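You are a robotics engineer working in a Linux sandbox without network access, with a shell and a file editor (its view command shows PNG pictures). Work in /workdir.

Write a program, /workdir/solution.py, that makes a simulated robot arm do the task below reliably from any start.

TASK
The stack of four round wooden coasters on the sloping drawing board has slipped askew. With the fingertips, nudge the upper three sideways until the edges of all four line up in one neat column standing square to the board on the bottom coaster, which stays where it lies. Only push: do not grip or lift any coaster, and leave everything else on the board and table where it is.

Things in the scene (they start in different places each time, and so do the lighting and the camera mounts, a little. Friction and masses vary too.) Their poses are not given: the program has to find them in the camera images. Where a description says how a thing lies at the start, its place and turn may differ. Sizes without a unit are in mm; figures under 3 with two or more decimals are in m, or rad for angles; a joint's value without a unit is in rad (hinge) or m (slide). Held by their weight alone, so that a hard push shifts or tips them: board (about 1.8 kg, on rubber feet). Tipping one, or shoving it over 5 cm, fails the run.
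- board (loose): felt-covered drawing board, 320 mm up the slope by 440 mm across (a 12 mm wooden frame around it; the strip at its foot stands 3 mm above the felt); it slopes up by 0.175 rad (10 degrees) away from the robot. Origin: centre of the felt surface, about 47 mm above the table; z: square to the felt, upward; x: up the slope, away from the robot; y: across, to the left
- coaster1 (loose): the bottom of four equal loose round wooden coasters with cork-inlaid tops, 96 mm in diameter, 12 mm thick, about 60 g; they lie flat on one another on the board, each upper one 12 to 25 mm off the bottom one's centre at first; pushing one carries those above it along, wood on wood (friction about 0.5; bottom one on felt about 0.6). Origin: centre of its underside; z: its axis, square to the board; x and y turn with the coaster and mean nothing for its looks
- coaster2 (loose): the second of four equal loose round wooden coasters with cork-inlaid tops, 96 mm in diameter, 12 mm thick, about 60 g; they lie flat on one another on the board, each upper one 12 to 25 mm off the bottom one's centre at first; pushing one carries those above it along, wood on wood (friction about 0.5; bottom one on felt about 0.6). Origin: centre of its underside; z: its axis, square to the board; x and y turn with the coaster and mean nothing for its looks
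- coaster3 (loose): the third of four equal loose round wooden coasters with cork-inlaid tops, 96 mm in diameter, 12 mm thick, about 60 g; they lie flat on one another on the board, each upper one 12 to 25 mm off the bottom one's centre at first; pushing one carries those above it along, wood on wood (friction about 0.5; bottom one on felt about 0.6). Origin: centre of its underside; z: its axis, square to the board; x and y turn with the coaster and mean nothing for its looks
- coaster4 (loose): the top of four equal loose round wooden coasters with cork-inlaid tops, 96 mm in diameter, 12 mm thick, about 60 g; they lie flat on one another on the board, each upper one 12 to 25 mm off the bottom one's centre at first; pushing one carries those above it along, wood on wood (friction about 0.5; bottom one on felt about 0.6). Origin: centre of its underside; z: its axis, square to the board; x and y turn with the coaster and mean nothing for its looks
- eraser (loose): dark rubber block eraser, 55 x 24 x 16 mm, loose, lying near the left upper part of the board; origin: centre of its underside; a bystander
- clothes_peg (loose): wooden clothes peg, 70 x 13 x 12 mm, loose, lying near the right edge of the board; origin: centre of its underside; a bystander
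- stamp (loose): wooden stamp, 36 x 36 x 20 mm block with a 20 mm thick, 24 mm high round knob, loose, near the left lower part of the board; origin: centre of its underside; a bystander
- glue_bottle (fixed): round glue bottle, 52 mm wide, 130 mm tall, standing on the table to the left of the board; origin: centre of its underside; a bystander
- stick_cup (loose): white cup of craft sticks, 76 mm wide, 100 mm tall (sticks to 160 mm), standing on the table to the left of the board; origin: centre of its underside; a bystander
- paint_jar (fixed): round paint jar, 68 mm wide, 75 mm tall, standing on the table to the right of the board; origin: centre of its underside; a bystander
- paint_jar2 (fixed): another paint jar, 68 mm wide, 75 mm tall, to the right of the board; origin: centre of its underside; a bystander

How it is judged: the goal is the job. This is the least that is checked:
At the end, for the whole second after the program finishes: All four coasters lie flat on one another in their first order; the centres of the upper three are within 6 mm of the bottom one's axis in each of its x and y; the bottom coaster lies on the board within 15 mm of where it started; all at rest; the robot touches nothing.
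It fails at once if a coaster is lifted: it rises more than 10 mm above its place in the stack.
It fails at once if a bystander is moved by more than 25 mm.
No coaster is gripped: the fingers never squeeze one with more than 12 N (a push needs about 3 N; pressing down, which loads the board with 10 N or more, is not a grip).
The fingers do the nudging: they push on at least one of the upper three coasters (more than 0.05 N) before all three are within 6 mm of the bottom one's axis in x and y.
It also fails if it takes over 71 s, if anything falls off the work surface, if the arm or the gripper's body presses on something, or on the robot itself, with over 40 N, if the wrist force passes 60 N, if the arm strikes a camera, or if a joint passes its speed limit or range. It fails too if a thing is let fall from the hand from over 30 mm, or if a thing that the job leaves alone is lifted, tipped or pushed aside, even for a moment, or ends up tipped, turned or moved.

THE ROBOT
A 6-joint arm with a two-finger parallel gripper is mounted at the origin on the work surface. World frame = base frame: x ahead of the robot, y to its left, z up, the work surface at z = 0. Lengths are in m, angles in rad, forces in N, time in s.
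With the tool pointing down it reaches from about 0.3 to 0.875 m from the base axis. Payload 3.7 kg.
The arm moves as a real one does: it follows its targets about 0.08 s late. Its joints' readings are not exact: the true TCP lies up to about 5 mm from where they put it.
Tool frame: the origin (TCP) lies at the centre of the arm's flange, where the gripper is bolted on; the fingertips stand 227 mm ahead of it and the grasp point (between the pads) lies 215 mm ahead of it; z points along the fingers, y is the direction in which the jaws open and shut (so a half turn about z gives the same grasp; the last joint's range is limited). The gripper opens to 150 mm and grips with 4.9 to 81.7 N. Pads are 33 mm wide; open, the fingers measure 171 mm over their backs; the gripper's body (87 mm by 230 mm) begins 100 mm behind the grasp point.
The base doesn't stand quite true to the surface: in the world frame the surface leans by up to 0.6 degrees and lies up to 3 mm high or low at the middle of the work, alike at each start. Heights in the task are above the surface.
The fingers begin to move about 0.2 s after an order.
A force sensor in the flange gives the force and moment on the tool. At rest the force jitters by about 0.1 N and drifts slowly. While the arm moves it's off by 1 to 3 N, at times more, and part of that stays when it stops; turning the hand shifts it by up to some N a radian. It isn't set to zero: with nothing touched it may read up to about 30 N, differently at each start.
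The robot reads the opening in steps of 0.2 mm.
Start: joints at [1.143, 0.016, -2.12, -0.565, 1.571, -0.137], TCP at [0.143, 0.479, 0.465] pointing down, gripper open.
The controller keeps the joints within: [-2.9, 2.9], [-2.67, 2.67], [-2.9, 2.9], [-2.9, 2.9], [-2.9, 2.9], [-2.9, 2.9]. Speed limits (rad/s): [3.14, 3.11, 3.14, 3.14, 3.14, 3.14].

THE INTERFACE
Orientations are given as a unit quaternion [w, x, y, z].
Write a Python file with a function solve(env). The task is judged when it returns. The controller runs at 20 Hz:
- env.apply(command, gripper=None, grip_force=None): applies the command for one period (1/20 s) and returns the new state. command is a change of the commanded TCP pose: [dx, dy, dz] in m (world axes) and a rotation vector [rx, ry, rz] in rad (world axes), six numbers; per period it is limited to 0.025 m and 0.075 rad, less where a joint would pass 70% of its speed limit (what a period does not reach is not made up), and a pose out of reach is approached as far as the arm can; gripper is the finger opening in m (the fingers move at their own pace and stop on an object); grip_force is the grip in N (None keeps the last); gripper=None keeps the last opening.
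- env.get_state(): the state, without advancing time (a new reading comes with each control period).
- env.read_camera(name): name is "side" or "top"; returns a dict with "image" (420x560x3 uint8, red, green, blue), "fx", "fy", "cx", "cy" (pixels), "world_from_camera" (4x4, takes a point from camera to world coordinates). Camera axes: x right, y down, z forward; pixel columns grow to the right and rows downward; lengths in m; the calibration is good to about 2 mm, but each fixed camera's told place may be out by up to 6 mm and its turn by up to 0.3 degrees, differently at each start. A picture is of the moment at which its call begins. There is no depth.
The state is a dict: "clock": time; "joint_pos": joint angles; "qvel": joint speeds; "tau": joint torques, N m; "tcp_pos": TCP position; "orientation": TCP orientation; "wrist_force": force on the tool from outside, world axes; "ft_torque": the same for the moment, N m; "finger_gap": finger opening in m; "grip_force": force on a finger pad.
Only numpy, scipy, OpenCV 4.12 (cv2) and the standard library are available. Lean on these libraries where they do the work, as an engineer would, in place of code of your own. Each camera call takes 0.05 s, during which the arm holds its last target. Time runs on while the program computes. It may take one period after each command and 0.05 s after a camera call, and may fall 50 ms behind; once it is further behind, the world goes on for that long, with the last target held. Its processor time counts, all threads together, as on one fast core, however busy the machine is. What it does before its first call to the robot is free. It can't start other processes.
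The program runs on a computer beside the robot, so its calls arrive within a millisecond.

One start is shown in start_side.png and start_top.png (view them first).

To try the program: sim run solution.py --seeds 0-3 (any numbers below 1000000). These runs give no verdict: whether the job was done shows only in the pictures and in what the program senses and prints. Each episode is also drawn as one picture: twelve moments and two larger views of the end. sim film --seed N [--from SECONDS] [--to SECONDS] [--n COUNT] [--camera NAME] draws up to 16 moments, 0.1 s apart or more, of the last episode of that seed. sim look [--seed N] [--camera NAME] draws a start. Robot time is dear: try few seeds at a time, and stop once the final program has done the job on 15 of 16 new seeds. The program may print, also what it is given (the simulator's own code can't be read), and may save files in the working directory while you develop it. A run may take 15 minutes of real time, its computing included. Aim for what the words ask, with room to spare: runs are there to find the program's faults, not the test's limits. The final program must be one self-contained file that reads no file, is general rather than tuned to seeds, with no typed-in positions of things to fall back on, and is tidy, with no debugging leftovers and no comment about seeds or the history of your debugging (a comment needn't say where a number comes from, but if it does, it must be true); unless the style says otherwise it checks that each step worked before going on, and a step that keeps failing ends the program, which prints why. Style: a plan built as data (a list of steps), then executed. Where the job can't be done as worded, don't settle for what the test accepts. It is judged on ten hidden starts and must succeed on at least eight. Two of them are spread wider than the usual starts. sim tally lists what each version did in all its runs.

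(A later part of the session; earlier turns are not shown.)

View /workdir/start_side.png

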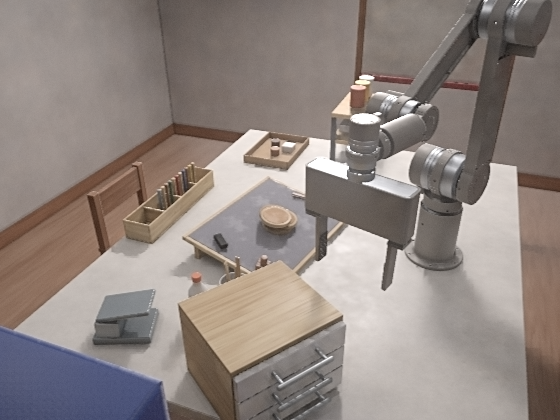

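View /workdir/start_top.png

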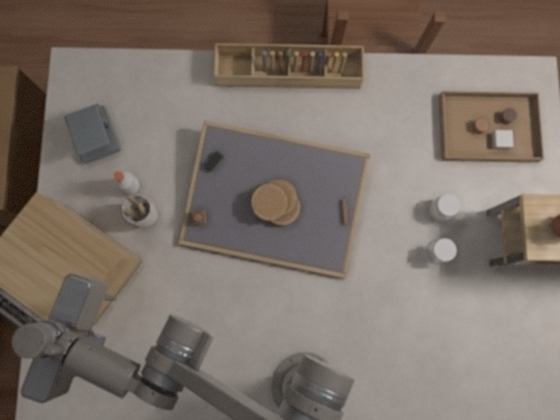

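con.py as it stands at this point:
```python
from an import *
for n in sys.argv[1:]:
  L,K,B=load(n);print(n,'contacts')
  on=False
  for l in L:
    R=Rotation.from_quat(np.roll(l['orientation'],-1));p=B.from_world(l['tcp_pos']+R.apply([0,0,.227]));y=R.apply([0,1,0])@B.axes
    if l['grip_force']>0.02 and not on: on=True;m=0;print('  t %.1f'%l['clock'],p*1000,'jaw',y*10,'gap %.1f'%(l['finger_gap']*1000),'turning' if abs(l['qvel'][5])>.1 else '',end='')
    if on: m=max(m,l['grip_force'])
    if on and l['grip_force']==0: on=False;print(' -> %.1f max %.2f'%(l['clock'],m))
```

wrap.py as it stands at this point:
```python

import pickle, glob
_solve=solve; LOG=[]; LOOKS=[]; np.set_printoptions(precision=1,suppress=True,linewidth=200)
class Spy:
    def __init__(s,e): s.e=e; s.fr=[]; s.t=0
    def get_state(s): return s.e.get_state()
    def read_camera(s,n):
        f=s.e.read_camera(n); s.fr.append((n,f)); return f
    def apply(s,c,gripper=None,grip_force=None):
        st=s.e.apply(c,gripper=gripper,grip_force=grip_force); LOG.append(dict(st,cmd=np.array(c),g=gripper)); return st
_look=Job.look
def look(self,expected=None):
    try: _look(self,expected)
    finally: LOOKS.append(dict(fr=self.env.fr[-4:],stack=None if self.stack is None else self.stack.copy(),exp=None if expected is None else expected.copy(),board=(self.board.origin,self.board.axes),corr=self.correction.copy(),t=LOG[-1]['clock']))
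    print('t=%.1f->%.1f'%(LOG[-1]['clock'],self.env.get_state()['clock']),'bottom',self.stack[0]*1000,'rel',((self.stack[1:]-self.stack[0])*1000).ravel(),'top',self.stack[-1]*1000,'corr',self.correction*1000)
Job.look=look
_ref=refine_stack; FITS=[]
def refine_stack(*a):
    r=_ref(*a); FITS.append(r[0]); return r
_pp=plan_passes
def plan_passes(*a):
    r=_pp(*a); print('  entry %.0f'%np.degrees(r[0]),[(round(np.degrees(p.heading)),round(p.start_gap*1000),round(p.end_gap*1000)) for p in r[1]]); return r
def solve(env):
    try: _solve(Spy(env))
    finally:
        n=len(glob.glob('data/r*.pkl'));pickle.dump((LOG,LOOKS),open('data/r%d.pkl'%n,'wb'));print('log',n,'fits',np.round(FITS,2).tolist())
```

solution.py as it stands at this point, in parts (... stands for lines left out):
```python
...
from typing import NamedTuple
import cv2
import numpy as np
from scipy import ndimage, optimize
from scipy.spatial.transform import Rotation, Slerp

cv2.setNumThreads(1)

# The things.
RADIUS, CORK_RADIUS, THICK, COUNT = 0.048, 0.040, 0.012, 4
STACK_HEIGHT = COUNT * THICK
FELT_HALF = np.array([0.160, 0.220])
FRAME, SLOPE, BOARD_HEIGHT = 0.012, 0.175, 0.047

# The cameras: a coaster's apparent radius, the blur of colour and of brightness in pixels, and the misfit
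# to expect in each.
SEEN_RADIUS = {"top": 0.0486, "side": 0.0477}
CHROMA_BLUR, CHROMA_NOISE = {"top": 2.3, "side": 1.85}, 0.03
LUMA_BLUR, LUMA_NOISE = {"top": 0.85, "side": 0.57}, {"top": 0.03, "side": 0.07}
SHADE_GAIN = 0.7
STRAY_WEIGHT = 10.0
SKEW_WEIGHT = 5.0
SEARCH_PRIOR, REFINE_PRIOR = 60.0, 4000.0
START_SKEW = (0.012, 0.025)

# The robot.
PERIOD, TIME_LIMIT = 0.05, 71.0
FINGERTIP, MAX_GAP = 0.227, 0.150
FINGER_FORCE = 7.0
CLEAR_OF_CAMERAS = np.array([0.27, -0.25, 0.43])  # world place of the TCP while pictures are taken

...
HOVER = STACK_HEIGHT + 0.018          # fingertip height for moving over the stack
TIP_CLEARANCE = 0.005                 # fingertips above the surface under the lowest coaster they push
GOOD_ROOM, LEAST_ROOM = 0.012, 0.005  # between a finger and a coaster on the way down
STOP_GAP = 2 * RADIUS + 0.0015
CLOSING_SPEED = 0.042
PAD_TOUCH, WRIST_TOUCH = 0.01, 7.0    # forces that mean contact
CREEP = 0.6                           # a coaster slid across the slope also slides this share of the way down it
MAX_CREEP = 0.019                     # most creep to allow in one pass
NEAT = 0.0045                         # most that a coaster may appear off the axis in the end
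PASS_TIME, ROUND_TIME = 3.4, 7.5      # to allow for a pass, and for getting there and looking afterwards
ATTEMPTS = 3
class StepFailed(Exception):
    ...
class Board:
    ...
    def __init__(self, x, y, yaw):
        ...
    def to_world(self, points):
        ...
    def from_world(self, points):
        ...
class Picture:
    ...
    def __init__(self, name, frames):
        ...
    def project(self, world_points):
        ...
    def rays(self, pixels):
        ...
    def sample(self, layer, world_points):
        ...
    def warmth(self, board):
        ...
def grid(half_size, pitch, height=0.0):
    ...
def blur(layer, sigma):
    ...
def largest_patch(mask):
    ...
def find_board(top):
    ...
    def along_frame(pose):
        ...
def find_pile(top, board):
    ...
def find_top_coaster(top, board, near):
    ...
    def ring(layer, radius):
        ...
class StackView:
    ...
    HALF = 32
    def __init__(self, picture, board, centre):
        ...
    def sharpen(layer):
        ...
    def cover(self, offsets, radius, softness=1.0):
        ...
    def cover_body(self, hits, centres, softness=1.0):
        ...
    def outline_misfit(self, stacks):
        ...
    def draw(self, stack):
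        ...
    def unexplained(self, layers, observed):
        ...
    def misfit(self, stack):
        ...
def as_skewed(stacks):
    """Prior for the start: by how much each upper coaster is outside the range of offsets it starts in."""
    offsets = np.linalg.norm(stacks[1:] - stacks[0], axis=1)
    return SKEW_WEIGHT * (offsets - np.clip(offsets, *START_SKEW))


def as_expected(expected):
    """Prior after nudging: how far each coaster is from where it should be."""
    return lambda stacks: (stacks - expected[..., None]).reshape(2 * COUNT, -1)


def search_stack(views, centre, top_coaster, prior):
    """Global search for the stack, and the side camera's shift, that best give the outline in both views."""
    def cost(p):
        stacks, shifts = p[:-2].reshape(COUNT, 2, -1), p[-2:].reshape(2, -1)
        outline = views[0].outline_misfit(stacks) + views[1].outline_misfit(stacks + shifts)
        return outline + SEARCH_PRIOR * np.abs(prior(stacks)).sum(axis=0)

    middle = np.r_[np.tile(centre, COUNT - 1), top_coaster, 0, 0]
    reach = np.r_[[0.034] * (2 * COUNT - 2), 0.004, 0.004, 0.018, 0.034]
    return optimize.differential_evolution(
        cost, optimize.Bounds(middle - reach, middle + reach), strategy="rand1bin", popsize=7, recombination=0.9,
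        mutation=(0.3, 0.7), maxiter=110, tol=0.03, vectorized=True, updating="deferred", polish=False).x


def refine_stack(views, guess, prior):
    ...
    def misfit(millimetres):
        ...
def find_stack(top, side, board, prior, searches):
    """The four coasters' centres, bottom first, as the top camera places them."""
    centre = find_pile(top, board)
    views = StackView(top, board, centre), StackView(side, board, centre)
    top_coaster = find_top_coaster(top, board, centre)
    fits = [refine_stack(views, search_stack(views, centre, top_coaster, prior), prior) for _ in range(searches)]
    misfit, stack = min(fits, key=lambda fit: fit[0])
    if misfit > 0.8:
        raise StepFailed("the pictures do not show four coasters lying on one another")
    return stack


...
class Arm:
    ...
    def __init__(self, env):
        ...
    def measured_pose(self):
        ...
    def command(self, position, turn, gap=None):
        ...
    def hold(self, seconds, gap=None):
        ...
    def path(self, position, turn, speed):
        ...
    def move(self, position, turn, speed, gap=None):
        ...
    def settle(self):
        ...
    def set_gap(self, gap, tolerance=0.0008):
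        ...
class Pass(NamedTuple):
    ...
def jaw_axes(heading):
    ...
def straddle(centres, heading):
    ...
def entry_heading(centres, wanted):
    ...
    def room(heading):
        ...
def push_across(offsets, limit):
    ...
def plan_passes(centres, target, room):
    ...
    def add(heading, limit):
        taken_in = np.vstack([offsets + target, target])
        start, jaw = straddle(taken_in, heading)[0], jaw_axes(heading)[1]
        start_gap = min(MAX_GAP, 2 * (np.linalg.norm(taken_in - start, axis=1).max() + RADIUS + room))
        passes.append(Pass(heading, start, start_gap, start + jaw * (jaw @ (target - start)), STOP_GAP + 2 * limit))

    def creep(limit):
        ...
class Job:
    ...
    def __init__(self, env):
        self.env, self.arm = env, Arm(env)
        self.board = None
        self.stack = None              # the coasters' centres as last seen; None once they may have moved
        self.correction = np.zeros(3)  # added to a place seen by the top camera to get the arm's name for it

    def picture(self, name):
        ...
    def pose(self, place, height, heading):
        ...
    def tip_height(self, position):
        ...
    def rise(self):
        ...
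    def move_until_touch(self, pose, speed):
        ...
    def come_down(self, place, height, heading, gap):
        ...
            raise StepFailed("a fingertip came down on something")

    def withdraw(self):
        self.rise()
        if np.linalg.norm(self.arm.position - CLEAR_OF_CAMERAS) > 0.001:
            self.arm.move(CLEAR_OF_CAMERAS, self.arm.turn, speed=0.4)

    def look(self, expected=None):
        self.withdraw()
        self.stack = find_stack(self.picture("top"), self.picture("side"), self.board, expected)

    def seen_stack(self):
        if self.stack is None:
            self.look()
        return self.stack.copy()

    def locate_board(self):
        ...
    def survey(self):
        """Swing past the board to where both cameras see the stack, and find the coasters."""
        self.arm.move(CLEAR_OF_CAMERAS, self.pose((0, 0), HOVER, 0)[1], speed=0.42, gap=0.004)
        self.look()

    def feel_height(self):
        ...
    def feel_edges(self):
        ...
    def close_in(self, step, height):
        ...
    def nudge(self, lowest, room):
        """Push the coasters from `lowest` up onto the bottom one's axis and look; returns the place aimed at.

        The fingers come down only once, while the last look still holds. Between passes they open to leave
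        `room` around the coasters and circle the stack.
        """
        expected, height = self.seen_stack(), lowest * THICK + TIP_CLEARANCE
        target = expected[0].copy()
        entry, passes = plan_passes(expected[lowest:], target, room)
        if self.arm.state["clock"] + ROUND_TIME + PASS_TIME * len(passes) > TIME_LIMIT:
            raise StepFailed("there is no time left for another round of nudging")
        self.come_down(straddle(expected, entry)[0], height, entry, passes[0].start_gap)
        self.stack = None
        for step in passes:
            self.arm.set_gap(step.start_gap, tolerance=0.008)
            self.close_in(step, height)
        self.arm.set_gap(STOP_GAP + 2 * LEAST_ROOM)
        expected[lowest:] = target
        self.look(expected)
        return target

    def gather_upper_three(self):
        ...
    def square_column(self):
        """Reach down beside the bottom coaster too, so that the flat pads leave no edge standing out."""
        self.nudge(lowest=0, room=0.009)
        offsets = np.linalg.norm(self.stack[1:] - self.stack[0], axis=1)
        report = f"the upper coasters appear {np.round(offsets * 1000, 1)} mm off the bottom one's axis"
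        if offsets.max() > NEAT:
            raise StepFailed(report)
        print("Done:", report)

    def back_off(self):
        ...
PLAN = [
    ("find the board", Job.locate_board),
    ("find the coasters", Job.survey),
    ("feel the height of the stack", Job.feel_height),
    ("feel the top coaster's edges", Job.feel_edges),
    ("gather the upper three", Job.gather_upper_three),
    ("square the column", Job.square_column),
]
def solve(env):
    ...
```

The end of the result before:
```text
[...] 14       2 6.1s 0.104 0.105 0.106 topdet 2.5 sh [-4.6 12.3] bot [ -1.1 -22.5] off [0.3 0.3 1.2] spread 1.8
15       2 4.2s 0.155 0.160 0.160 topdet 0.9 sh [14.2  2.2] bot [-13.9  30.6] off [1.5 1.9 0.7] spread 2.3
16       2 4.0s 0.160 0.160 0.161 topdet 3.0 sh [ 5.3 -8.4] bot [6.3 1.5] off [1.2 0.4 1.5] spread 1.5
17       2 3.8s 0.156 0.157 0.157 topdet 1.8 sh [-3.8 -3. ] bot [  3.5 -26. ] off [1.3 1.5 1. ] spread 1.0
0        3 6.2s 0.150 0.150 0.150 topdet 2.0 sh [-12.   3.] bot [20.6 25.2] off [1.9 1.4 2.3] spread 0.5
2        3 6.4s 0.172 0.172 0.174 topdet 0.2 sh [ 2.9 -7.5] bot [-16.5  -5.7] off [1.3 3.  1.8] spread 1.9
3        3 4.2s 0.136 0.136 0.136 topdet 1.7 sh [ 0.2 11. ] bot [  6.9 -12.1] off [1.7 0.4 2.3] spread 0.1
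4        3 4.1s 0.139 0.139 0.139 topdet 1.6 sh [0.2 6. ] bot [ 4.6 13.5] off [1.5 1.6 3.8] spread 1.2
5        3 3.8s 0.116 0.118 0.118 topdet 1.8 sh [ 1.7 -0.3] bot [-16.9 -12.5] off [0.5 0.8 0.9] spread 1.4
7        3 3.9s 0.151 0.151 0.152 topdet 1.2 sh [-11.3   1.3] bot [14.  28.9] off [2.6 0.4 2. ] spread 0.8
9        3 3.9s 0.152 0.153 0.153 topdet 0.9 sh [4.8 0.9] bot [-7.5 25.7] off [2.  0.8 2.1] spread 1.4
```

```bash
cd /workdir; python3 - <<'E'
s=open('solution.py').read()
def rep(a,b):
    global s
    assert s.count(a)==1,a
    s=s.replace(a,b)
rep("""SHADE_GAIN = 0.7
STRAY_WEIGHT = 10.0
SKEW_WEIGHT = 5.0
SEARCH_PRIOR, REFINE_PRIOR = 60.0, 4000.0
START_SKEW = (0.012, 0.025)
""","""SHADE_GAIN = 0.7                           # how much of a change in brightness shows in wood's colour
STRAY_WEIGHT = 10.0                        # misfit for a pixel of wood drawn over bare felt
SEARCH_PRIOR, REFINE_PRIOR = 60.0, 4000.0  # misfit per metre by which a stack departs from the prior
MAX_MISFIT = 0.6
""")
rep("FELT_HALF =","START_SKEW = (0.012, 0.025)\nFELT_HALF =")
rep("if misfit > 0.8:","if misfit > MAX_MISFIT:")
rep("SKEW_WEIGHT * (offsets","5 * (offsets")
rep('''def search_stack''','''def as_unknown(stacks):
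    """No prior, for a stack that has been disturbed."""
    return np.zeros_like(stacks[0])


def search_stack''')
rep('''    def look(self, expected=None):
        self.withdraw()
        self.stack = find_stack(self.picture("top"), self.picture("side"), self.board, expected)
''','''    def look(self, prior, searches):
        self.withdraw()
        self.stack = find_stack(self.picture("top"), self.picture("side"), self.board, prior, searches)
''')
rep('''            self.look()
        return''','''            self.look(as_unknown, searches=2)
        return''')
rep('''gap=0.004)
        self.look()
''','''gap=0.004)
        self.look(as_skewed, searches=2)
        self.home = self.stack[0].copy()
''')
rep("self.look(expected)","self.look(as_expected(expected), searches=1)")
rep("        self.correction = np.zeros(3)","        self.home = None               # where the bottom coaster was first seen\n        self.correction = np.zeros(3)")
rep('''        print("Done:", report)''','''        moved = np.linalg.norm(self.stack[0] - self.home)
        print(f"Done: {report}, and the bottom one {moved * 1000:.1f} mm from where it was first seen.")''')
rep('''        passes.append(Pass(heading, start, start_gap, start + jaw * (jaw @ (target - start)), STOP_GAP + 2 * limit))
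''','''        end = start + jaw * (jaw @ (target - start))
        passes.append(Pass(heading, start, start_gap, end, min(start_gap, STOP_GAP + 2 * limit)))
''')
open('solution.py','w').write(s)
E
sed -n '1,62p;255,700p' solution.py; awk 'length>120' solution.py
```

```text
"""Line up a skewed stack of four coasters on a sloping drawing board.

The cameras find the board and the four coasters, and light touches on the top coaster tell how the camera
and the arm disagree. The open fingers then come down either side of the stack and move in on the bottom
coaster's axis, each pushing back whatever sticks out on its side. They stop while still wider apart than a
coaster, so none is ever held between them. Such passes, along the slope and across it by turns, bring the
upper coasters onto the axis.

Positions are in metres in the board's frame (x up the slope, y to the left, z square to the felt) unless
they are named as the world's. Coasters are counted from 0, the bottom one.
"""
from typing import NamedTuple

import cv2
import numpy as np
from scipy import ndimage, optimize
from scipy.spatial.transform import Rotation, Slerp

cv2.setNumThreads(1)

# The things.
RADIUS, CORK_RADIUS, THICK, COUNT = 0.048, 0.040, 0.012, 4
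STACK_HEIGHT = COUNT * THICK
START_SKEW = (0.012, 0.025)
FELT_HALF = np.array([0.160, 0.220])
FRAME, SLOPE, BOARD_HEIGHT = 0.012, 0.175, 0.047

# The cameras: a coaster's apparent radius, the blur of colour and of brightness in pixels, and the misfit
# to expect in each.
SEEN_RADIUS = {"top": 0.0486, "side": 0.0477}
CHROMA_BLUR, CHROMA_NOISE = {"top": 2.3, "side": 1.85}, 0.03
LUMA_BLUR, LUMA_NOISE = {"top": 0.85, "side": 0.57}, {"top": 0.03, "side": 0.07}
SHADE_GAIN = 0.7                           # how much of a change in brightness shows in wood's colour
STRAY_WEIGHT = 10.0                        # misfit for a pixel of wood drawn over bare felt
SEARCH_PRIOR, REFINE_PRIOR = 60.0, 4000.0  # misfit per metre by which a stack departs from the prior
MAX_MISFIT = 0.6

# The robot.
PERIOD, TIME_LIMIT = 0.05, 71.0
FINGERTIP, MAX_GAP = 0.227, 0.150
FINGER_FORCE = 7.0
CLEAR_OF_CAMERAS = np.array([0.27, -0.25, 0.43])  # world place of the TCP while pictures are taken

# The nudging.
HOVER = STACK_HEIGHT + 0.018          # fingertip height for moving over the stack
TIP_CLEARANCE = 0.005                 # fingertips above the surface under the lowest coaster they push
GOOD_ROOM, LEAST_ROOM = 0.012, 0.005  # between a finger and a coaster on the way down
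STOP_GAP = 2 * RADIUS + 0.0015
CLOSING_SPEED = 0.042
PAD_TOUCH, WRIST_TOUCH = 0.01, 7.0    # forces that mean contact
CREEP = 0.6                           # a coaster slid across the slope also slides this share of the way down it
MAX_CREEP = 0.019                     # most creep to allow in one pass
NEAT = 0.0045                         # most that a coaster may appear off the axis in the end
PASS_TIME, ROUND_TIME = 3.4, 7.5      # to allow for a pass, and for getting there and looking afterwards
ATTEMPTS = 3


class StepFailed(Exception):
    """A step did not have its intended result."""


# ---------------------------------------------------------------------------------------------- seeing
            hidden[k] = np.maximum(hidden[k + 1], body[k + 1])
        body, face, cork = (np.maximum(part - hidden, 0) for part in (body, face, cork))
        return cork, face - cork, body - face

    def unexplained(self, layers, observed):
        """What is left of a picture once each drawn layer has the strength that suits it best."""
        basis, target = np.array([layer[self.near] for layer in layers], float), observed[self.near]
        gains = np.linalg.solve(basis @ basis.T + 1e-2 * np.eye(len(basis)), basis @ target)
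        return gains @ basis - target

    def misfit(self, stack):
        """Pixel by pixel disagreement with a drawing of the stack, in colour and in brightness."""
        cork, rim, side = self.draw(stack)
        top_face, lower_faces, sides = cork[-1] + rim[-1], (cork + rim)[:-1].sum(axis=0), side.sum(axis=0)

        # Wood's colour is stronger where it is well lit, and weaker where a side turns away from the camera.
        lit = 1 + SHADE_GAIN * self.shade
        colours = [cork.sum(axis=0) * lit, (rim.sum(axis=0) + sides) * lit, top_face * self.shade]
        if self.name == "side":
            colours += [sides, sides * self.shade, sides * self.ramp[0], sides * self.ramp[0] ** 2]
        chroma = [blur(layer, CHROMA_BLUR[self.name]) for layer in colours]

        tones = [cork[-1], rim[-1], rim[:-1].sum(axis=0), lower_faces, sides,
                 *(lower_faces * self.ramp), *(sides * self.ramp)]
        detail = [self.sharpen(blur(layer, LUMA_BLUR[self.name])) for layer in tones]
        return np.r_[self.unexplained(chroma, self.chroma) / CHROMA_NOISE,
                     self.unexplained(detail, self.detail) / LUMA_NOISE[self.name],
                     (top_face + lower_faces + sides)[self.felt] * STRAY_WEIGHT]


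def as_skewed(stacks):
    """Prior for the start: by how much each upper coaster is outside the range of offsets it starts in."""
    offsets = np.linalg.norm(stacks[1:] - stacks[0], axis=1)
    return 5 * (offsets - np.clip(offsets, *START_SKEW))


def as_expected(expected):
    """Prior after nudging: how far each coaster is from where it should be."""
    return lambda stacks: (stacks - expected[..., None]).reshape(2 * COUNT, -1)


def as_unknown(stacks):
    """No prior, for a stack that has been disturbed."""
    return np.zeros_like(stacks[0])


def search_stack(views, centre, top_coaster, prior):
    """Global search for the stack, and the side camera's shift, that best give the outline in both views."""
    def cost(p):
        stacks, shifts = p[:-2].reshape(COUNT, 2, -1), p[-2:].reshape(2, -1)
        outline = views[0].outline_misfit(stacks) + views[1].outline_misfit(stacks + shifts)
        return outline + SEARCH_PRIOR * np.abs(prior(stacks)).sum(axis=0)

    middle = np.r_[np.tile(centre, COUNT - 1), top_coaster, 0, 0]
    reach = np.r_[[0.034] * (2 * COUNT - 2), 0.004, 0.004, 0.018, 0.034]
    return optimize.differential_evolution(
        cost, optimize.Bounds(middle - reach, middle + reach), strategy="rand1bin", popsize=7, recombination=0.9,
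        mutation=(0.3, 0.7), maxiter=110, tol=0.03, vectorized=True, updating="deferred", polish=False).x


def refine_stack(views, guess, prior):
    """Fit the four centres and the shift by which the side camera disagrees with the top one."""
    def misfit(millimetres):
        stack, shift = millimetres[:-2].reshape(COUNT, 2) / 1000, millimetres[-2:] / 1000
        return np.r_[views[0].misfit(stack), views[1].misfit(stack + shift),
                     REFINE_PRIOR * prior(stack[..., None]).ravel()]

    fit = optimize.least_squares(misfit, guess * 1000, lambda p: optimize.approx_fprime(p, misfit, 0.2),
                                 loss="soft_l1", max_nfev=12, ftol=1e-3, x_scale=5.0)
    return fit.cost / len(fit.fun), fit.x[:-2].reshape(COUNT, 2) / 1000


def find_stack(top, side, board, prior, searches):
    """The four coasters' centres, bottom first, as the top camera places them."""
    centre = find_pile(top, board)
    views = StackView(top, board, centre), StackView(side, board, centre)
    top_coaster = find_top_coaster(top, board, centre)
    fits = [refine_stack(views, search_stack(views, centre, top_coaster, prior), prior) for _ in range(searches)]
    misfit, stack = min(fits, key=lambda fit: fit[0])
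    if misfit > MAX_MISFIT:
        raise StepFailed("the pictures do not show four coasters lying on one another")
    return stack


# ---------------------------------------------------------------------------------------------- moving

class Arm:
    """Smooth moves of the TCP, in the world's frame."""

    def __init__(self, env):
        self.env = env
        self.state = env.get_state()
        self.position, self.turn = self.measured_pose()

    def measured_pose(self):
        return np.array(self.state["tcp_pos"]), Rotation.from_quat(np.roll(self.state["orientation"], -1))

    def command(self, position, turn, gap=None):
        change = np.r_[position - self.position, (turn * self.turn.inv()).as_rotvec()]
        self.state = self.env.apply(change, gripper=gap, grip_force=FINGER_FORCE)
        self.position, self.turn = position, turn

    def hold(self, seconds, gap=None):
        """Stand still; returns the mean wrist force meanwhile."""
        forces = []
        for _ in range(round(seconds / PERIOD)):
            self.command(self.position, self.turn, gap)
            forces.append(self.state["wrist_force"])
        return np.mean(forces, axis=0)

    def path(self, position, turn, speed):
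        """Poses, one a period, that ease in and out along an arc about the base."""
        ends = np.array([[np.hypot(*p[:2]), np.arctan2(p[1], p[0]), p[2]] for p in (self.position, position)])
        span = ends[1] - ends[0]
        length = np.linalg.norm(span * [1, ends[:, 0].max(), 1])
        seconds = max(length / speed, (turn * self.turn.inv()).magnitude() / 1.4, 0.1)
        ramp = np.hanning(9)[1:-1]
        pace = np.convolve(np.ones(int(np.ceil(seconds / PERIOD))), ramp)
        shares = np.minimum(np.cumsum(pace) / pace.sum(), 1)
        radius, azimuth, height = (ends[0] + shares[:, None] * span).T
        turns = Slerp([0, 1], Rotation.concatenate([self.turn, turn]))(shares)
        return zip(np.c_[radius * np.cos(azimuth), radius * np.sin(azimuth), height], turns)

    def move(self, position, turn, speed, gap=None):
        for pose in self.path(position, turn, speed):
            self.command(*pose, gap)

    def settle(self):
        """Come to rest, and make up for anything that the controller left out on the way."""
        for _ in range(ATTEMPTS):
            self.hold(0.2)
            position, turn = self.measured_pose()
            if np.linalg.norm(position - self.position) < 0.002 and (turn * self.turn.inv()).magnitude() < 0.01:
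                return
            goal = self.position, self.turn
            self.position, self.turn = position, turn
            self.move(*goal, speed=0.1)
        raise StepFailed("the arm does not reach its target")

    def set_gap(self, gap, tolerance=0.0008):
        for _ in range(round(3.0 / PERIOD)):
            if abs(self.state["finger_gap"] - gap) < tolerance:
                return
            self.hold(PERIOD, gap)
        raise StepFailed(f"the fingers stop at {self.state['finger_gap'] * 1000:.0f} mm, not {gap * 1000:.0f} mm")


# -------------------------------------------------------------------------------------------- planning
# A heading is the hand's turn about the board's normal: at 0 the jaws move across the slope, at a quarter
# turn either way along it.

class Pass(NamedTuple):
    """One closing of the jaws, from `start_gap` about `start` to `end_gap` about `end`."""
    heading: float
    start: np.ndarray
    start_gap: float
    end: np.ndarray
    end_gap: float


def jaw_axes(heading):
    """Rows: the direction across the pads and the direction in which the jaws move."""
    return np.array([[np.cos(heading), np.sin(heading)], [-np.sin(heading), np.cos(heading)]])


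def straddle(centres, heading):
    """The place of the jaws midway about some coasters, and the width that these take up between them."""
    axes = jaw_axes(heading)
    local = centres @ axes.T
    return (local.min(axis=0) + local.max(axis=0)) / 2 @ axes, np.ptp(local[:, 1]) + 2 * RADIUS


def entry_heading(centres, wanted):
    """The heading nearest to a wanted one at which the open fingers come down well clear of the coasters."""
    def room(heading):
        return (MAX_GAP - straddle(centres, heading)[1]) / 2

    headings = sorted(np.radians(np.arange(90, -91, -5)), key=lambda heading: abs(abs(heading) - wanted))
    best = max(headings, key=lambda heading: min(room(heading), GOOD_ROOM))
    if room(best) < LEAST_ROOM:
        raise StepFailed("the stack is spread too wide for the fingers to pass either side of it")
    return best


def push_across(offsets, limit):
    """Offsets from the axis after the jaws bring all y within a limit; each coaster carries those above it."""
    result = offsets.copy()
    for k in range(len(result)):
        slip = np.clip(result[k, 1], -limit, limit) - result[k, 1]
        result[k:] += -CREEP * abs(slip), slip
    return result


def plan_passes(centres, target, room):
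    """The entry heading and the passes that bring some coasters (lowest first) onto a target.

    Creep adds up from layer to layer and could carry a coaster off the stack. So the offsets along the slope
    are taken out first, and again after each pass across it, and no pass across causes more than MAX_CREEP.
    """
    offsets, passes = centres - target, []

    def add(heading, limit):
        taken_in = np.vstack([offsets + target, target])
        start, jaw = straddle(taken_in, heading)[0], jaw_axes(heading)[1]
        start_gap = min(MAX_GAP, 2 * (np.linalg.norm(taken_in - start, axis=1).max() + RADIUS + room))
        end = start + jaw * (jaw @ (target - start))
        passes.append(Pass(heading, start, start_gap, end, min(start_gap, STOP_GAP + 2 * limit)))

    def creep(limit):
        return offsets[-1, 0] - push_across(offsets, limit)[-1, 0]

    along_first = np.abs(offsets[:, 0]).max() > 0.004 or creep(0) > 0.004
    entry = entry_heading(np.vstack([centres, target]), np.pi / 2 if along_first else 0)
    along = np.copysign(np.pi / 2, entry)
    if along_first:
        add(along, 0)
        offsets[:, 0] = 0
    while True:
        share = creep(0) / max(1, np.ceil(creep(0) / MAX_CREEP))
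        limit = next(limit for limit in np.arange(0, MAX_GAP, 0.0005) if creep(limit) <= share)
        add(0.0, limit)
        offsets = push_across(offsets, limit)
        add(along, 0)
        offsets[:, 0] = 0
        if limit == 0:
            return entry, passes


# ----------------------------------------------------------------------------------------------- steps

class Job:
    """What is known of the scene, and the steps that the plan is made of."""

    def __init__(self, env):
        self.env, self.arm = env, Arm(env)
        self.board = None
        self.stack = None              # the coasters' centres as last seen; None once they may have moved
        self.home = None               # where the bottom coaster was first seen
        self.correction = np.zeros(3)  # added to a place seen by the top camera to get the arm's name for it

    def picture(self, name):
        return Picture(name, [self.env.read_camera(name) for _ in range(2)])

    def pose(self, place, height, heading):
        """World pose of the TCP with the hand square to the board and the fingertips about a place on it."""
        position = self.board.to_world(np.r_[place, height + FINGERTIP] + self.correction)
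        return position, Rotation.from_matrix(self.board.axes) * Rotation.from_euler("ZX", [heading, np.pi])

    def tip_height(self, position):
        return self.board.from_world(position)[2] - FINGERTIP - self.correction[2]

    def rise(self):
        rise = HOVER - self.tip_height(self.arm.position)
        if rise > 0.001:
            self.arm.move(self.arm.position + rise * self.board.axes[:, 2], self.arm.turn, speed=0.15)

    def move_until_touch(self, pose, speed):
        """Move to a pose. On contact, draw back at once and return where the TCP was; otherwise None."""
        arm = self.arm
        idle = arm.hold(0.1)
        way = (pose[0] - arm.position) / max(np.linalg.norm(pose[0] - arm.position), 1e-6)
        for step in [*arm.path(*pose, speed), pose, pose]:
            arm.command(*step)
            if arm.state["grip_force"] > PAD_TOUCH or (idle - arm.state["wrist_force"]) @ way > WRIST_TOUCH:
                touched = arm.measured_pose()[0]
                arm.command(arm.position - way * (0.001 + 2 * PERIOD * speed), arm.turn)
                return touched
        return None

    def come_down(self, place, height, heading, gap):
        """Lower the open fingers either side of the stack."""
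        self.arm.move(*self.pose(place, HOVER, heading), speed=0.35, gap=gap)
        self.arm.settle()
        self.arm.set_gap(gap)
        if self.move_until_touch(self.pose(place, height, heading), speed=0.055) is not None:
            self.stack = None
            raise StepFailed("a fingertip came down on something")

    def withdraw(self):
        self.rise()
        if np.linalg.norm(self.arm.position - CLEAR_OF_CAMERAS) > 0.001:
            self.arm.move(CLEAR_OF_CAMERAS, self.arm.turn, speed=0.4)

    def look(self, prior, searches):
        self.withdraw()
        self.stack = find_stack(self.picture("top"), self.picture("side"), self.board, prior, searches)

    def seen_stack(self):
        if self.stack is None:
            self.look(as_unknown, searches=2)
        return self.stack.copy()

    def locate_board(self):
        self.board = find_board(self.picture("top"))

    def survey(self):
        """Swing past the board to where both cameras see the stack, and find the coasters."""
        self.arm.move(CLEAR_OF_CAMERAS, self.pose((0, 0), HOVER, 0)[1], speed=0.42, gap=0.004)
        self.look(as_skewed, searches=2)
        self.home = self.stack[0].copy()

    def feel_height(self):
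        """Touch the top coaster, where all the others support it, to learn the stack's height."""
        place = straddle(self.seen_stack(), 0)[0]
        self.arm.move(*self.pose(place, HOVER, 0), speed=0.35)
        self.arm.settle()
        self.arm.move(*self.pose(place, STACK_HEIGHT + 0.013, 0), speed=0.05)
        touched = self.move_until_touch(self.pose(place, STACK_HEIGHT - 0.014, 0), speed=0.009)
        if touched is None:
            raise StepFailed("the fingertips do not meet the top of the stack")
        self.correction[2] += self.tip_height(touched) - STACK_HEIGHT
        self.rise()

    def feel_edges(self):
        """Touch the top coaster's edge from two sides to learn where the arm finds what the camera saw."""
        stack = self.seen_stack()
        top, height = stack[-1], STACK_HEIGHT - THICK + TIP_CLEARANCE
        reach, doubt = MAX_GAP / 2 - RADIUS, 0.017
        miss = np.zeros(2)
        self.come_down(top, height, 0.0, MAX_GAP)
        for heading in (0.0, np.pi / 2):
            jaw = jaw_axes(heading)[1]
            inward = jaw * np.copysign(1, jaw @ (stack[1:-1].mean(axis=0) - top))  # towards its support
            self.arm.move(*self.pose(top + miss + inward * (reach - doubt), height, heading), speed=0.05)
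            touched = self.move_until_touch(self.pose(top + miss + inward * (reach + doubt), height, heading), 0.013)
            if touched is None:
                self.stack = None
                raise StepFailed("the finger does not meet the top coaster's edge")
            place = self.board.from_world(touched)[:2] - self.correction[:2]
            miss += inward * (inward @ (place - top) - reach)
        self.correction[:2] += miss
        self.arm.move(*self.pose(top, height, heading), speed=0.08)
        self.rise()

    def close_in(self, step, height):
        """Carry out one pass."""
        arm = self.arm
        arm.move(*self.pose(step.start, height, step.heading), speed=0.05)
        periods = 2 + int((step.start_gap - step.end_gap) / CLOSING_SPEED / PERIOD)
        for share in np.linspace(0, 1, periods)[1:]:
            eased = 0.7 * np.sin(share * np.pi / 2) + 0.3 * share
            arm.command(*self.pose(step.start + eased * (step.end - step.start), height, step.heading),
                        step.start_gap + eased * (step.end_gap - step.start_gap))
        arm.hold(0.2)
        arm.set_gap(step.end_gap)

    def nudge(self, lowest, room):
        """Push the coasters from `lowest` up onto the bottom one's axis and look; returns the place aimed at.

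        The fingers come down only once, while the last look still holds. Between passes they open to leave
        `room` around the coasters and circle the stack.
        """
        expected, height = self.seen_stack(), lowest * THICK + TIP_CLEARANCE
        target = expected[0].copy()
        entry, passes = plan_passes(expected[lowest:], target, room)
        if self.arm.state["clock"] + ROUND_TIME + PASS_TIME * len(passes) > TIME_LIMIT:
            raise StepFailed("there is no time left for another round of nudging")
        self.come_down(straddle(expected, entry)[0], height, entry, passes[0].start_gap)
        self.stack = None
        for step in passes:
            self.arm.set_gap(step.start_gap, tolerance=0.008)
            self.close_in(step, height)
        self.arm.set_gap(STOP_GAP + 2 * LEAST_ROOM)
        expected[lowest:] = target
        self.look(as_expected(expected), searches=1)
        return target

    def gather_upper_three(self):
        """With the fingertips kept above the bottom coaster, bring the other three together over it."""
        target = self.nudge(lowest=1, room=0.022)
        if np.linalg.norm(self.stack[1:] - target, axis=1).max() > 0.012:
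            raise StepFailed("the upper three coasters did not come together")
        self.correction[:2] += target - self.stack[-1]

    def square_column(self):
        """Reach down beside the bottom coaster too, so that the flat pads leave no edge standing out."""
        self.nudge(lowest=0, room=0.009)
        offsets = np.linalg.norm(self.stack[1:] - self.stack[0], axis=1)
        report = f"the upper coasters appear {np.round(offsets * 1000, 1)} mm off the bottom one's axis"
        if offsets.max() > NEAT:
            raise StepFailed(report)
        moved = np.linalg.norm(self.stack[0] - self.home)
        print(f"Done: {report}, and the bottom one {moved * 1000:.1f} mm from where it was first seen.")

    def back_off(self):
        """Open the fingers a little and lift them clear of the stack."""
        if self.board is not None:
            self.arm.hold(0.5, min(MAX_GAP, self.arm.state["finger_gap"] + 2 * LEAST_ROOM))
            self.rise()


PLAN = [
    ("find the board", Job.locate_board),
    ("find the coasters", Job.survey),
    ("feel the height of the stack", Job.feel_height),
    ("feel the top coaster's edges", Job.feel_edges),
    ("gather the upper three", Job.gather_upper_three),
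    ("square the column", Job.square_column),
]


def solve(env):
    job = Job(env)
    for name, step in PLAN:
        for attempt in range(1, ATTEMPTS + 1):
            try:
                step(job)
                break
            except StepFailed as failure:
                print(f"Could not {name} (attempt {attempt}): {failure}")
                job.back_off()
        else:
            print(f"Stopped: could not {name}.")
            return
```

```bash
cd /workdir; sed -i 's/arm.move(\*self.pose(step.start, height, step.heading), speed=0.05)/arm.move(*self.pose(step.start, height, step.heading), speed=0.05, gap=step.start_gap)/; s/return 5 \* (offsets/return SKEW_WEIGHT * (offsets/; s/^MAX_MISFIT = 0.6/SKEW_WEIGHT = 5.0                          # the starting range is surer than other priors\nMAX_MISFIT = 0.6/' solution.py; sim run solution.py --seeds 100-107
```

```text
seed 100: ran (53.9 s, 5.6 s of it while the program computed)
  peaks (forces smoothed over 0.04 s; joint_speed as a share of its limit): {'wrist_N': 7.1, 'joint_speed': 0.6}
  printed:
    Done: the upper coasters appear [4.2 0.9 1.6] mm off the bottom one's axis, and the bottom one 2.3 mm from where it was first seen.
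seed 101: ran (51.21 s, 5.16 s of it while the program computed)
  peaks (forces smoothed over 0.04 s; joint_speed as a share of its limit): {'wrist_N': 6.85, 'joint_speed': 0.66}
  printed:
    Done: the upper coasters appear [2.9 3.2 2.2] mm off the bottom one's axis, and the bottom one 2.2 mm from where it was first seen.
seed 102: ran (50.17 s, 4.82 s of it while the program computed)
  peaks (forces smoothed over 0.04 s; joint_speed as a share of its limit): {'wrist_N': 6.31, 'joint_speed': 0.68}
  printed:
    Done: the upper coasters appear [0.7 3.  2.3] mm off the bottom one's axis, and the bottom one 1.2 mm from where it was first seen.
seed 103: ran (53.76 s, 5.71 s of it while the program computed)
  peaks (forces smoothed over 0.04 s; joint_speed as a share of its limit): {'wrist_N': 10.17, 'joint_speed': 0.45}
  printed:
    Done: the upper coasters appear [1.9 3.2 1. ] mm off the bottom one's axis, and the bottom one 6.9 mm from where it was first seen.
seed 104: ran (48.76 s, 4.41 s of it while the program computed)
  peaks (forces smoothed over 0.04 s; joint_speed as a share of its limit): {'wrist_N': 5.09, 'joint_speed': 0.45}
  printed:
    Done: the upper coasters appear [2.  0.8 1.6] mm off the bottom one's axis, and the bottom one 2.6 mm from where it was first seen.
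seed 105: ran (53.65 s, 5.15 s of it while the program computed)
  peaks (forces smoothed over 0.04 s; joint_speed as a share of its limit): {'wrist_N': 6.28, 'joint_speed': 0.45}
  printed:
    Done: the upper coasters appear [1.5 0.5 1.1] mm off the bottom one's axis, and the bottom one 1.9 mm from where it was first seen.
seed 106: ran (51.84 s, 5.19 s of it while the program computed)
  peaks (forces smoothed over 0.04 s; joint_speed as a share of its limit): {'wrist_N': 4.57, 'joint_speed': 0.61}
  printed:
    Done: the upper coasters appear [1.5 1.9 2.8] mm off the bottom one's axis, and the bottom one 2.8 mm from where it was first seen.
seed 107: ran (59.18 s, 7.88 s of it while the program computed)
  peaks (forces smoothed over 0.04 s; joint_speed as a share of its limit): {'wrist_N': 5.97, 'joint_speed': 0.62}
  printed:
    Could not gather the upper three (attempt 1): the pictures do not show four coasters lying on one another
    Done: the upper coasters appear [1.3 0.9 1. ] mm off the bottom one's axis, and the bottom one 1.9 mm from where it was first seen.
seed 100 drawn, picture: /workdir/pics/film_54_100.png
seed 101 drawn, picture: /workdir/pics/film_54_101.png
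seed 102 drawn, picture: /workdir/pics/film_54_102.png
seed 103 drawn, picture: /workdir/pics/film_54_103.png
seed 104 drawn, picture: /workdir/pics/film_54_104.png
seed 105 drawn, picture: /workdir/pics/film_54_105.png
seed 106 drawn, picture: /workdir/pics/film_54_106.png
seed 107 drawn, picture: /workdir/pics/film_54_107.png
8 run
```

```bash
cd /workdir; python3 - <<'E'
w=open('wrap.py').read()
w=w.replace("def look(self,expected=None):\n    try: _look(self,expected)","def look(self,prior,searches):\n    expected=-prior(np.zeros((4,2,1))).reshape(4,2) if prior not in (as_skewed,as_unknown) else None\n    try: _look(self,prior,searches)")
open('wrap.py','w').write(w)
E
mkdir -p data/f; cat solution.py wrap.py | sed "s#data/r\*.pkl#data/r[0-9]*.pkl#" > dev.py; sim run dev.py --seeds 103; sim run dev.py --seeds 107; python3 con.py 18 19
```

View /workdir/pics/film_54_107.png

```text
seed 103: ran (67.79 s, 6.59 s of it while the program computed)
  peaks (forces smoothed over 0.04 s; joint_speed as a share of its limit): {'wrist_N': 10.16, 'joint_speed': 0.45}
  printed:
    t=2.9->6.0 bottom [ 13.8 -34.7] rel [ 11.7  22.  -18.5  16.5  -1.  -14.4] top [ 12.9 -49.1] corr [0. 0. 0.]
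      entry 85 [(90, 150, 98), (0, 150, 118), (90, 150, 98), (0, 150, 98), (90, 150, 98)]
    t=37.7->39.1 bottom [ 13.6 -28.6] rel [-2.5 -6.6 -2.6 -8.4 -1.9 -7.2] top [ 11.7 -35.8] corr [-5.6 -8.8  0.7]
      entry 90 [(90, 123, 98), (0, 122, 98), (90, 120, 98)]
    t=50.8->52.3 bottom [ 12.2 -32.9] rel [1.6 5.3 0.8 3.9 1.  3.8] top [ 13.2 -29. ] corr [-3.5 -7.6  0.7]
    Could not square the column (attempt 1): the upper coasters appear [5.6 4.  4. ] mm off the bottom one's axis
      entry 90 [(90, 120, 98), (0, 119, 98), (90, 118, 98)]
    t=64.2->65.5 bottom [ 11.7 -30.4] rel [-0.7 -4.8 -0.5 -3.7  0.3 -0. ] top [ 12.  -30.4] corr [-3.5 -7.6  0.7]
    Could not square the column (attempt 2): the upper coasters appear [4.9 3.7 0.3] mm off the bottom one's axis
      entry 90 [(90, 119, 98), (0, 119, 98), (90, 120, 98)]
    Could not square the column (attempt 3): there is no time left for another round of nudging
    Stopped: could not square the column.
    log 18 fits [0.33, 0.33, 0.18, 0.19, 0.17]
seed 103 drawn, picture: /workdir/pics/film_55_103.png
1 run
seed 107: ran (57.32 s, 6.17 s of it while the program computed)
  peaks (forces smoothed over 0.04 s; joint_speed as a share of its limit): {'wrist_N': 5.96, 'joint_speed': 0.62}
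  printed:
    t=2.9->5.4 bottom [ -1.6 -31.3] rel [-14.3  -4.2  10.8 -12.7  19.    5.4] top [ 17.3 -26. ] corr [0. 0. 0.]
      entry 75 [(90, 150, 98), (0, 150, 98), (90, 150, 98)]
    Could not gather the upper three (attempt 1): the pictures do not show four coasters lying on one another
    t=32.7->34.5 bottom [ -0.6 -30. ] rel [-1.  -3.7 -1.8 -1.  -2.  -0.9] top [ -2.6 -31. ] corr [-2.4 10.4  0.6]
      entry 0 [(0, 144, 98), (90, 146, 98)]
    t=45.0->45.9 bottom [ -0.2 -30.1] rel [-0.9 -0.  -1.5  0.1 -1.7  0.3] top [ -1.9 -29.8] corr [-2.4 10.4  0.6]
      entry 0 [(0, 116, 98), (90, 116, 98)]
    t=55.2->56.0 bottom [  0.5 -30. ] rel [-0.2 -0.8 -0.7 -0.6 -1.   0.1] top [ -0.5 -29.9] corr [-1.2 10.2  0.6]
    Done: the upper coasters appear [0.8 0.9 1. ] mm off the bottom one's axis, and the bottom one 2.5 mm from where it was first seen.
    log 19 fits [0.33, 0.33, 0.6, 0.6, 0.59, 0.59, 0.58]
seed 107 drawn, picture: /workdir/pics/film_56_107.png
1 run
18 contacts
  t 9.7 [ 11.2 -30.9  48.7] jaw [  0. -10.   0.] gap 4.1  -> 9.9 max 6.24
  t 13.9 [ 13.8 -31.   42.4] jaw [  0. -10.   0.] gap 149.9  -> 14.0 max 0.02
  t 17.5 [-19.6 -57.5  42.3] jaw [10.  0.  0.] gap 149.9  -> 17.6 max 0.05
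  t 21.7 [  7.1 -39.4  18.3] jaw [10. -0.  0.] gap 126.2  -> 22.8 max 0.67
  t 24.9 [  9.  -41.5  18.5] jaw [  0. -10.   0.] gap 140.4  -> 25.7 max 0.47
  t 28.2 [  6.5 -42.9  18.3] jaw [10.  0.  0.] gap 116.3  -> 29.0 max 0.50
  t 31.6 [  8.9 -43.3  18.3] jaw [  0. -10.   0.] gap 116.3  -> 32.4 max 0.47
  t 35.0 [  6.4 -42.9  18.3] jaw [10.  0.  0.] gap 116.3  -> 35.8 max 0.50
  t 43.3 [ 10.4 -40.    6.4] jaw [10.  0.  0.] gap 101.2  -> 43.7 max 0.59
  t 45.7 [ 10.9 -36.9   6.4] jaw [  0. -10.   0.] gap 107.8  -> 46.3 max 0.27
  t 48.4 [ 10.1 -35.9   6.2] jaw [10. -0.  0.] gap 103.5  -> 48.8 max 0.46
  t 57.1 [  9.1 -37.2   6.5] jaw [10.  0.  0.] gap 97.5  -> 57.2 max 0.14
  t 59.3 [  8.9 -40.2   6.1] jaw [ -0. -10.   0.] gap 103.4  -> 59.8 max 0.31
  t 62.0 [  8.9 -40.1   6.3] jaw [10.  0.  0.] gap 98.1  -> 62.3 max 0.60
19 contacts
  t 9.3 [  1.3 -34.9  48.6] jaw [  0. -10.   0.] gap 4.1  -> 9.5 max 3.43
  t 13.4 [ 18.1 -42.6  42.1] jaw [ -0. -10.   0.] gap 149.9  -> 13.5 max 0.05
  t 21.2 [ -3.1 -24.   18. ] jaw [10. -0. -0.] gap 123.5  -> 22.2 max 0.51
  t 24.7 [ -3.4 -21.8  18.2] jaw [ -0. -10.   0.] gap 118.6  -> 25.6 max 0.41
  t 28.3 [ -5.2 -20.5  18.4] jaw [10. -0.  0.] gap 112.0  -> 29.0 max 0.46
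  t 39.2 [ -3.4 -19.6  18.2] jaw [ -0. -10.   0.] gap 99.7  -> 39.6 max 0.22
  t 42.5 [ -2.7 -19.3  18.4] jaw [10. -0.  0.] gap 100.5  -> 43.0 max 0.52
  t 50.3 [ -1.6 -19.6   6.2] jaw [  0. -10.   0.] gap 98.1  -> 50.6 max 0.72
  t 52.6 [ -1.1 -19.5   6.2] jaw [10.  0.  0.] gap 100.5  -> 53.0 max 0.70
```

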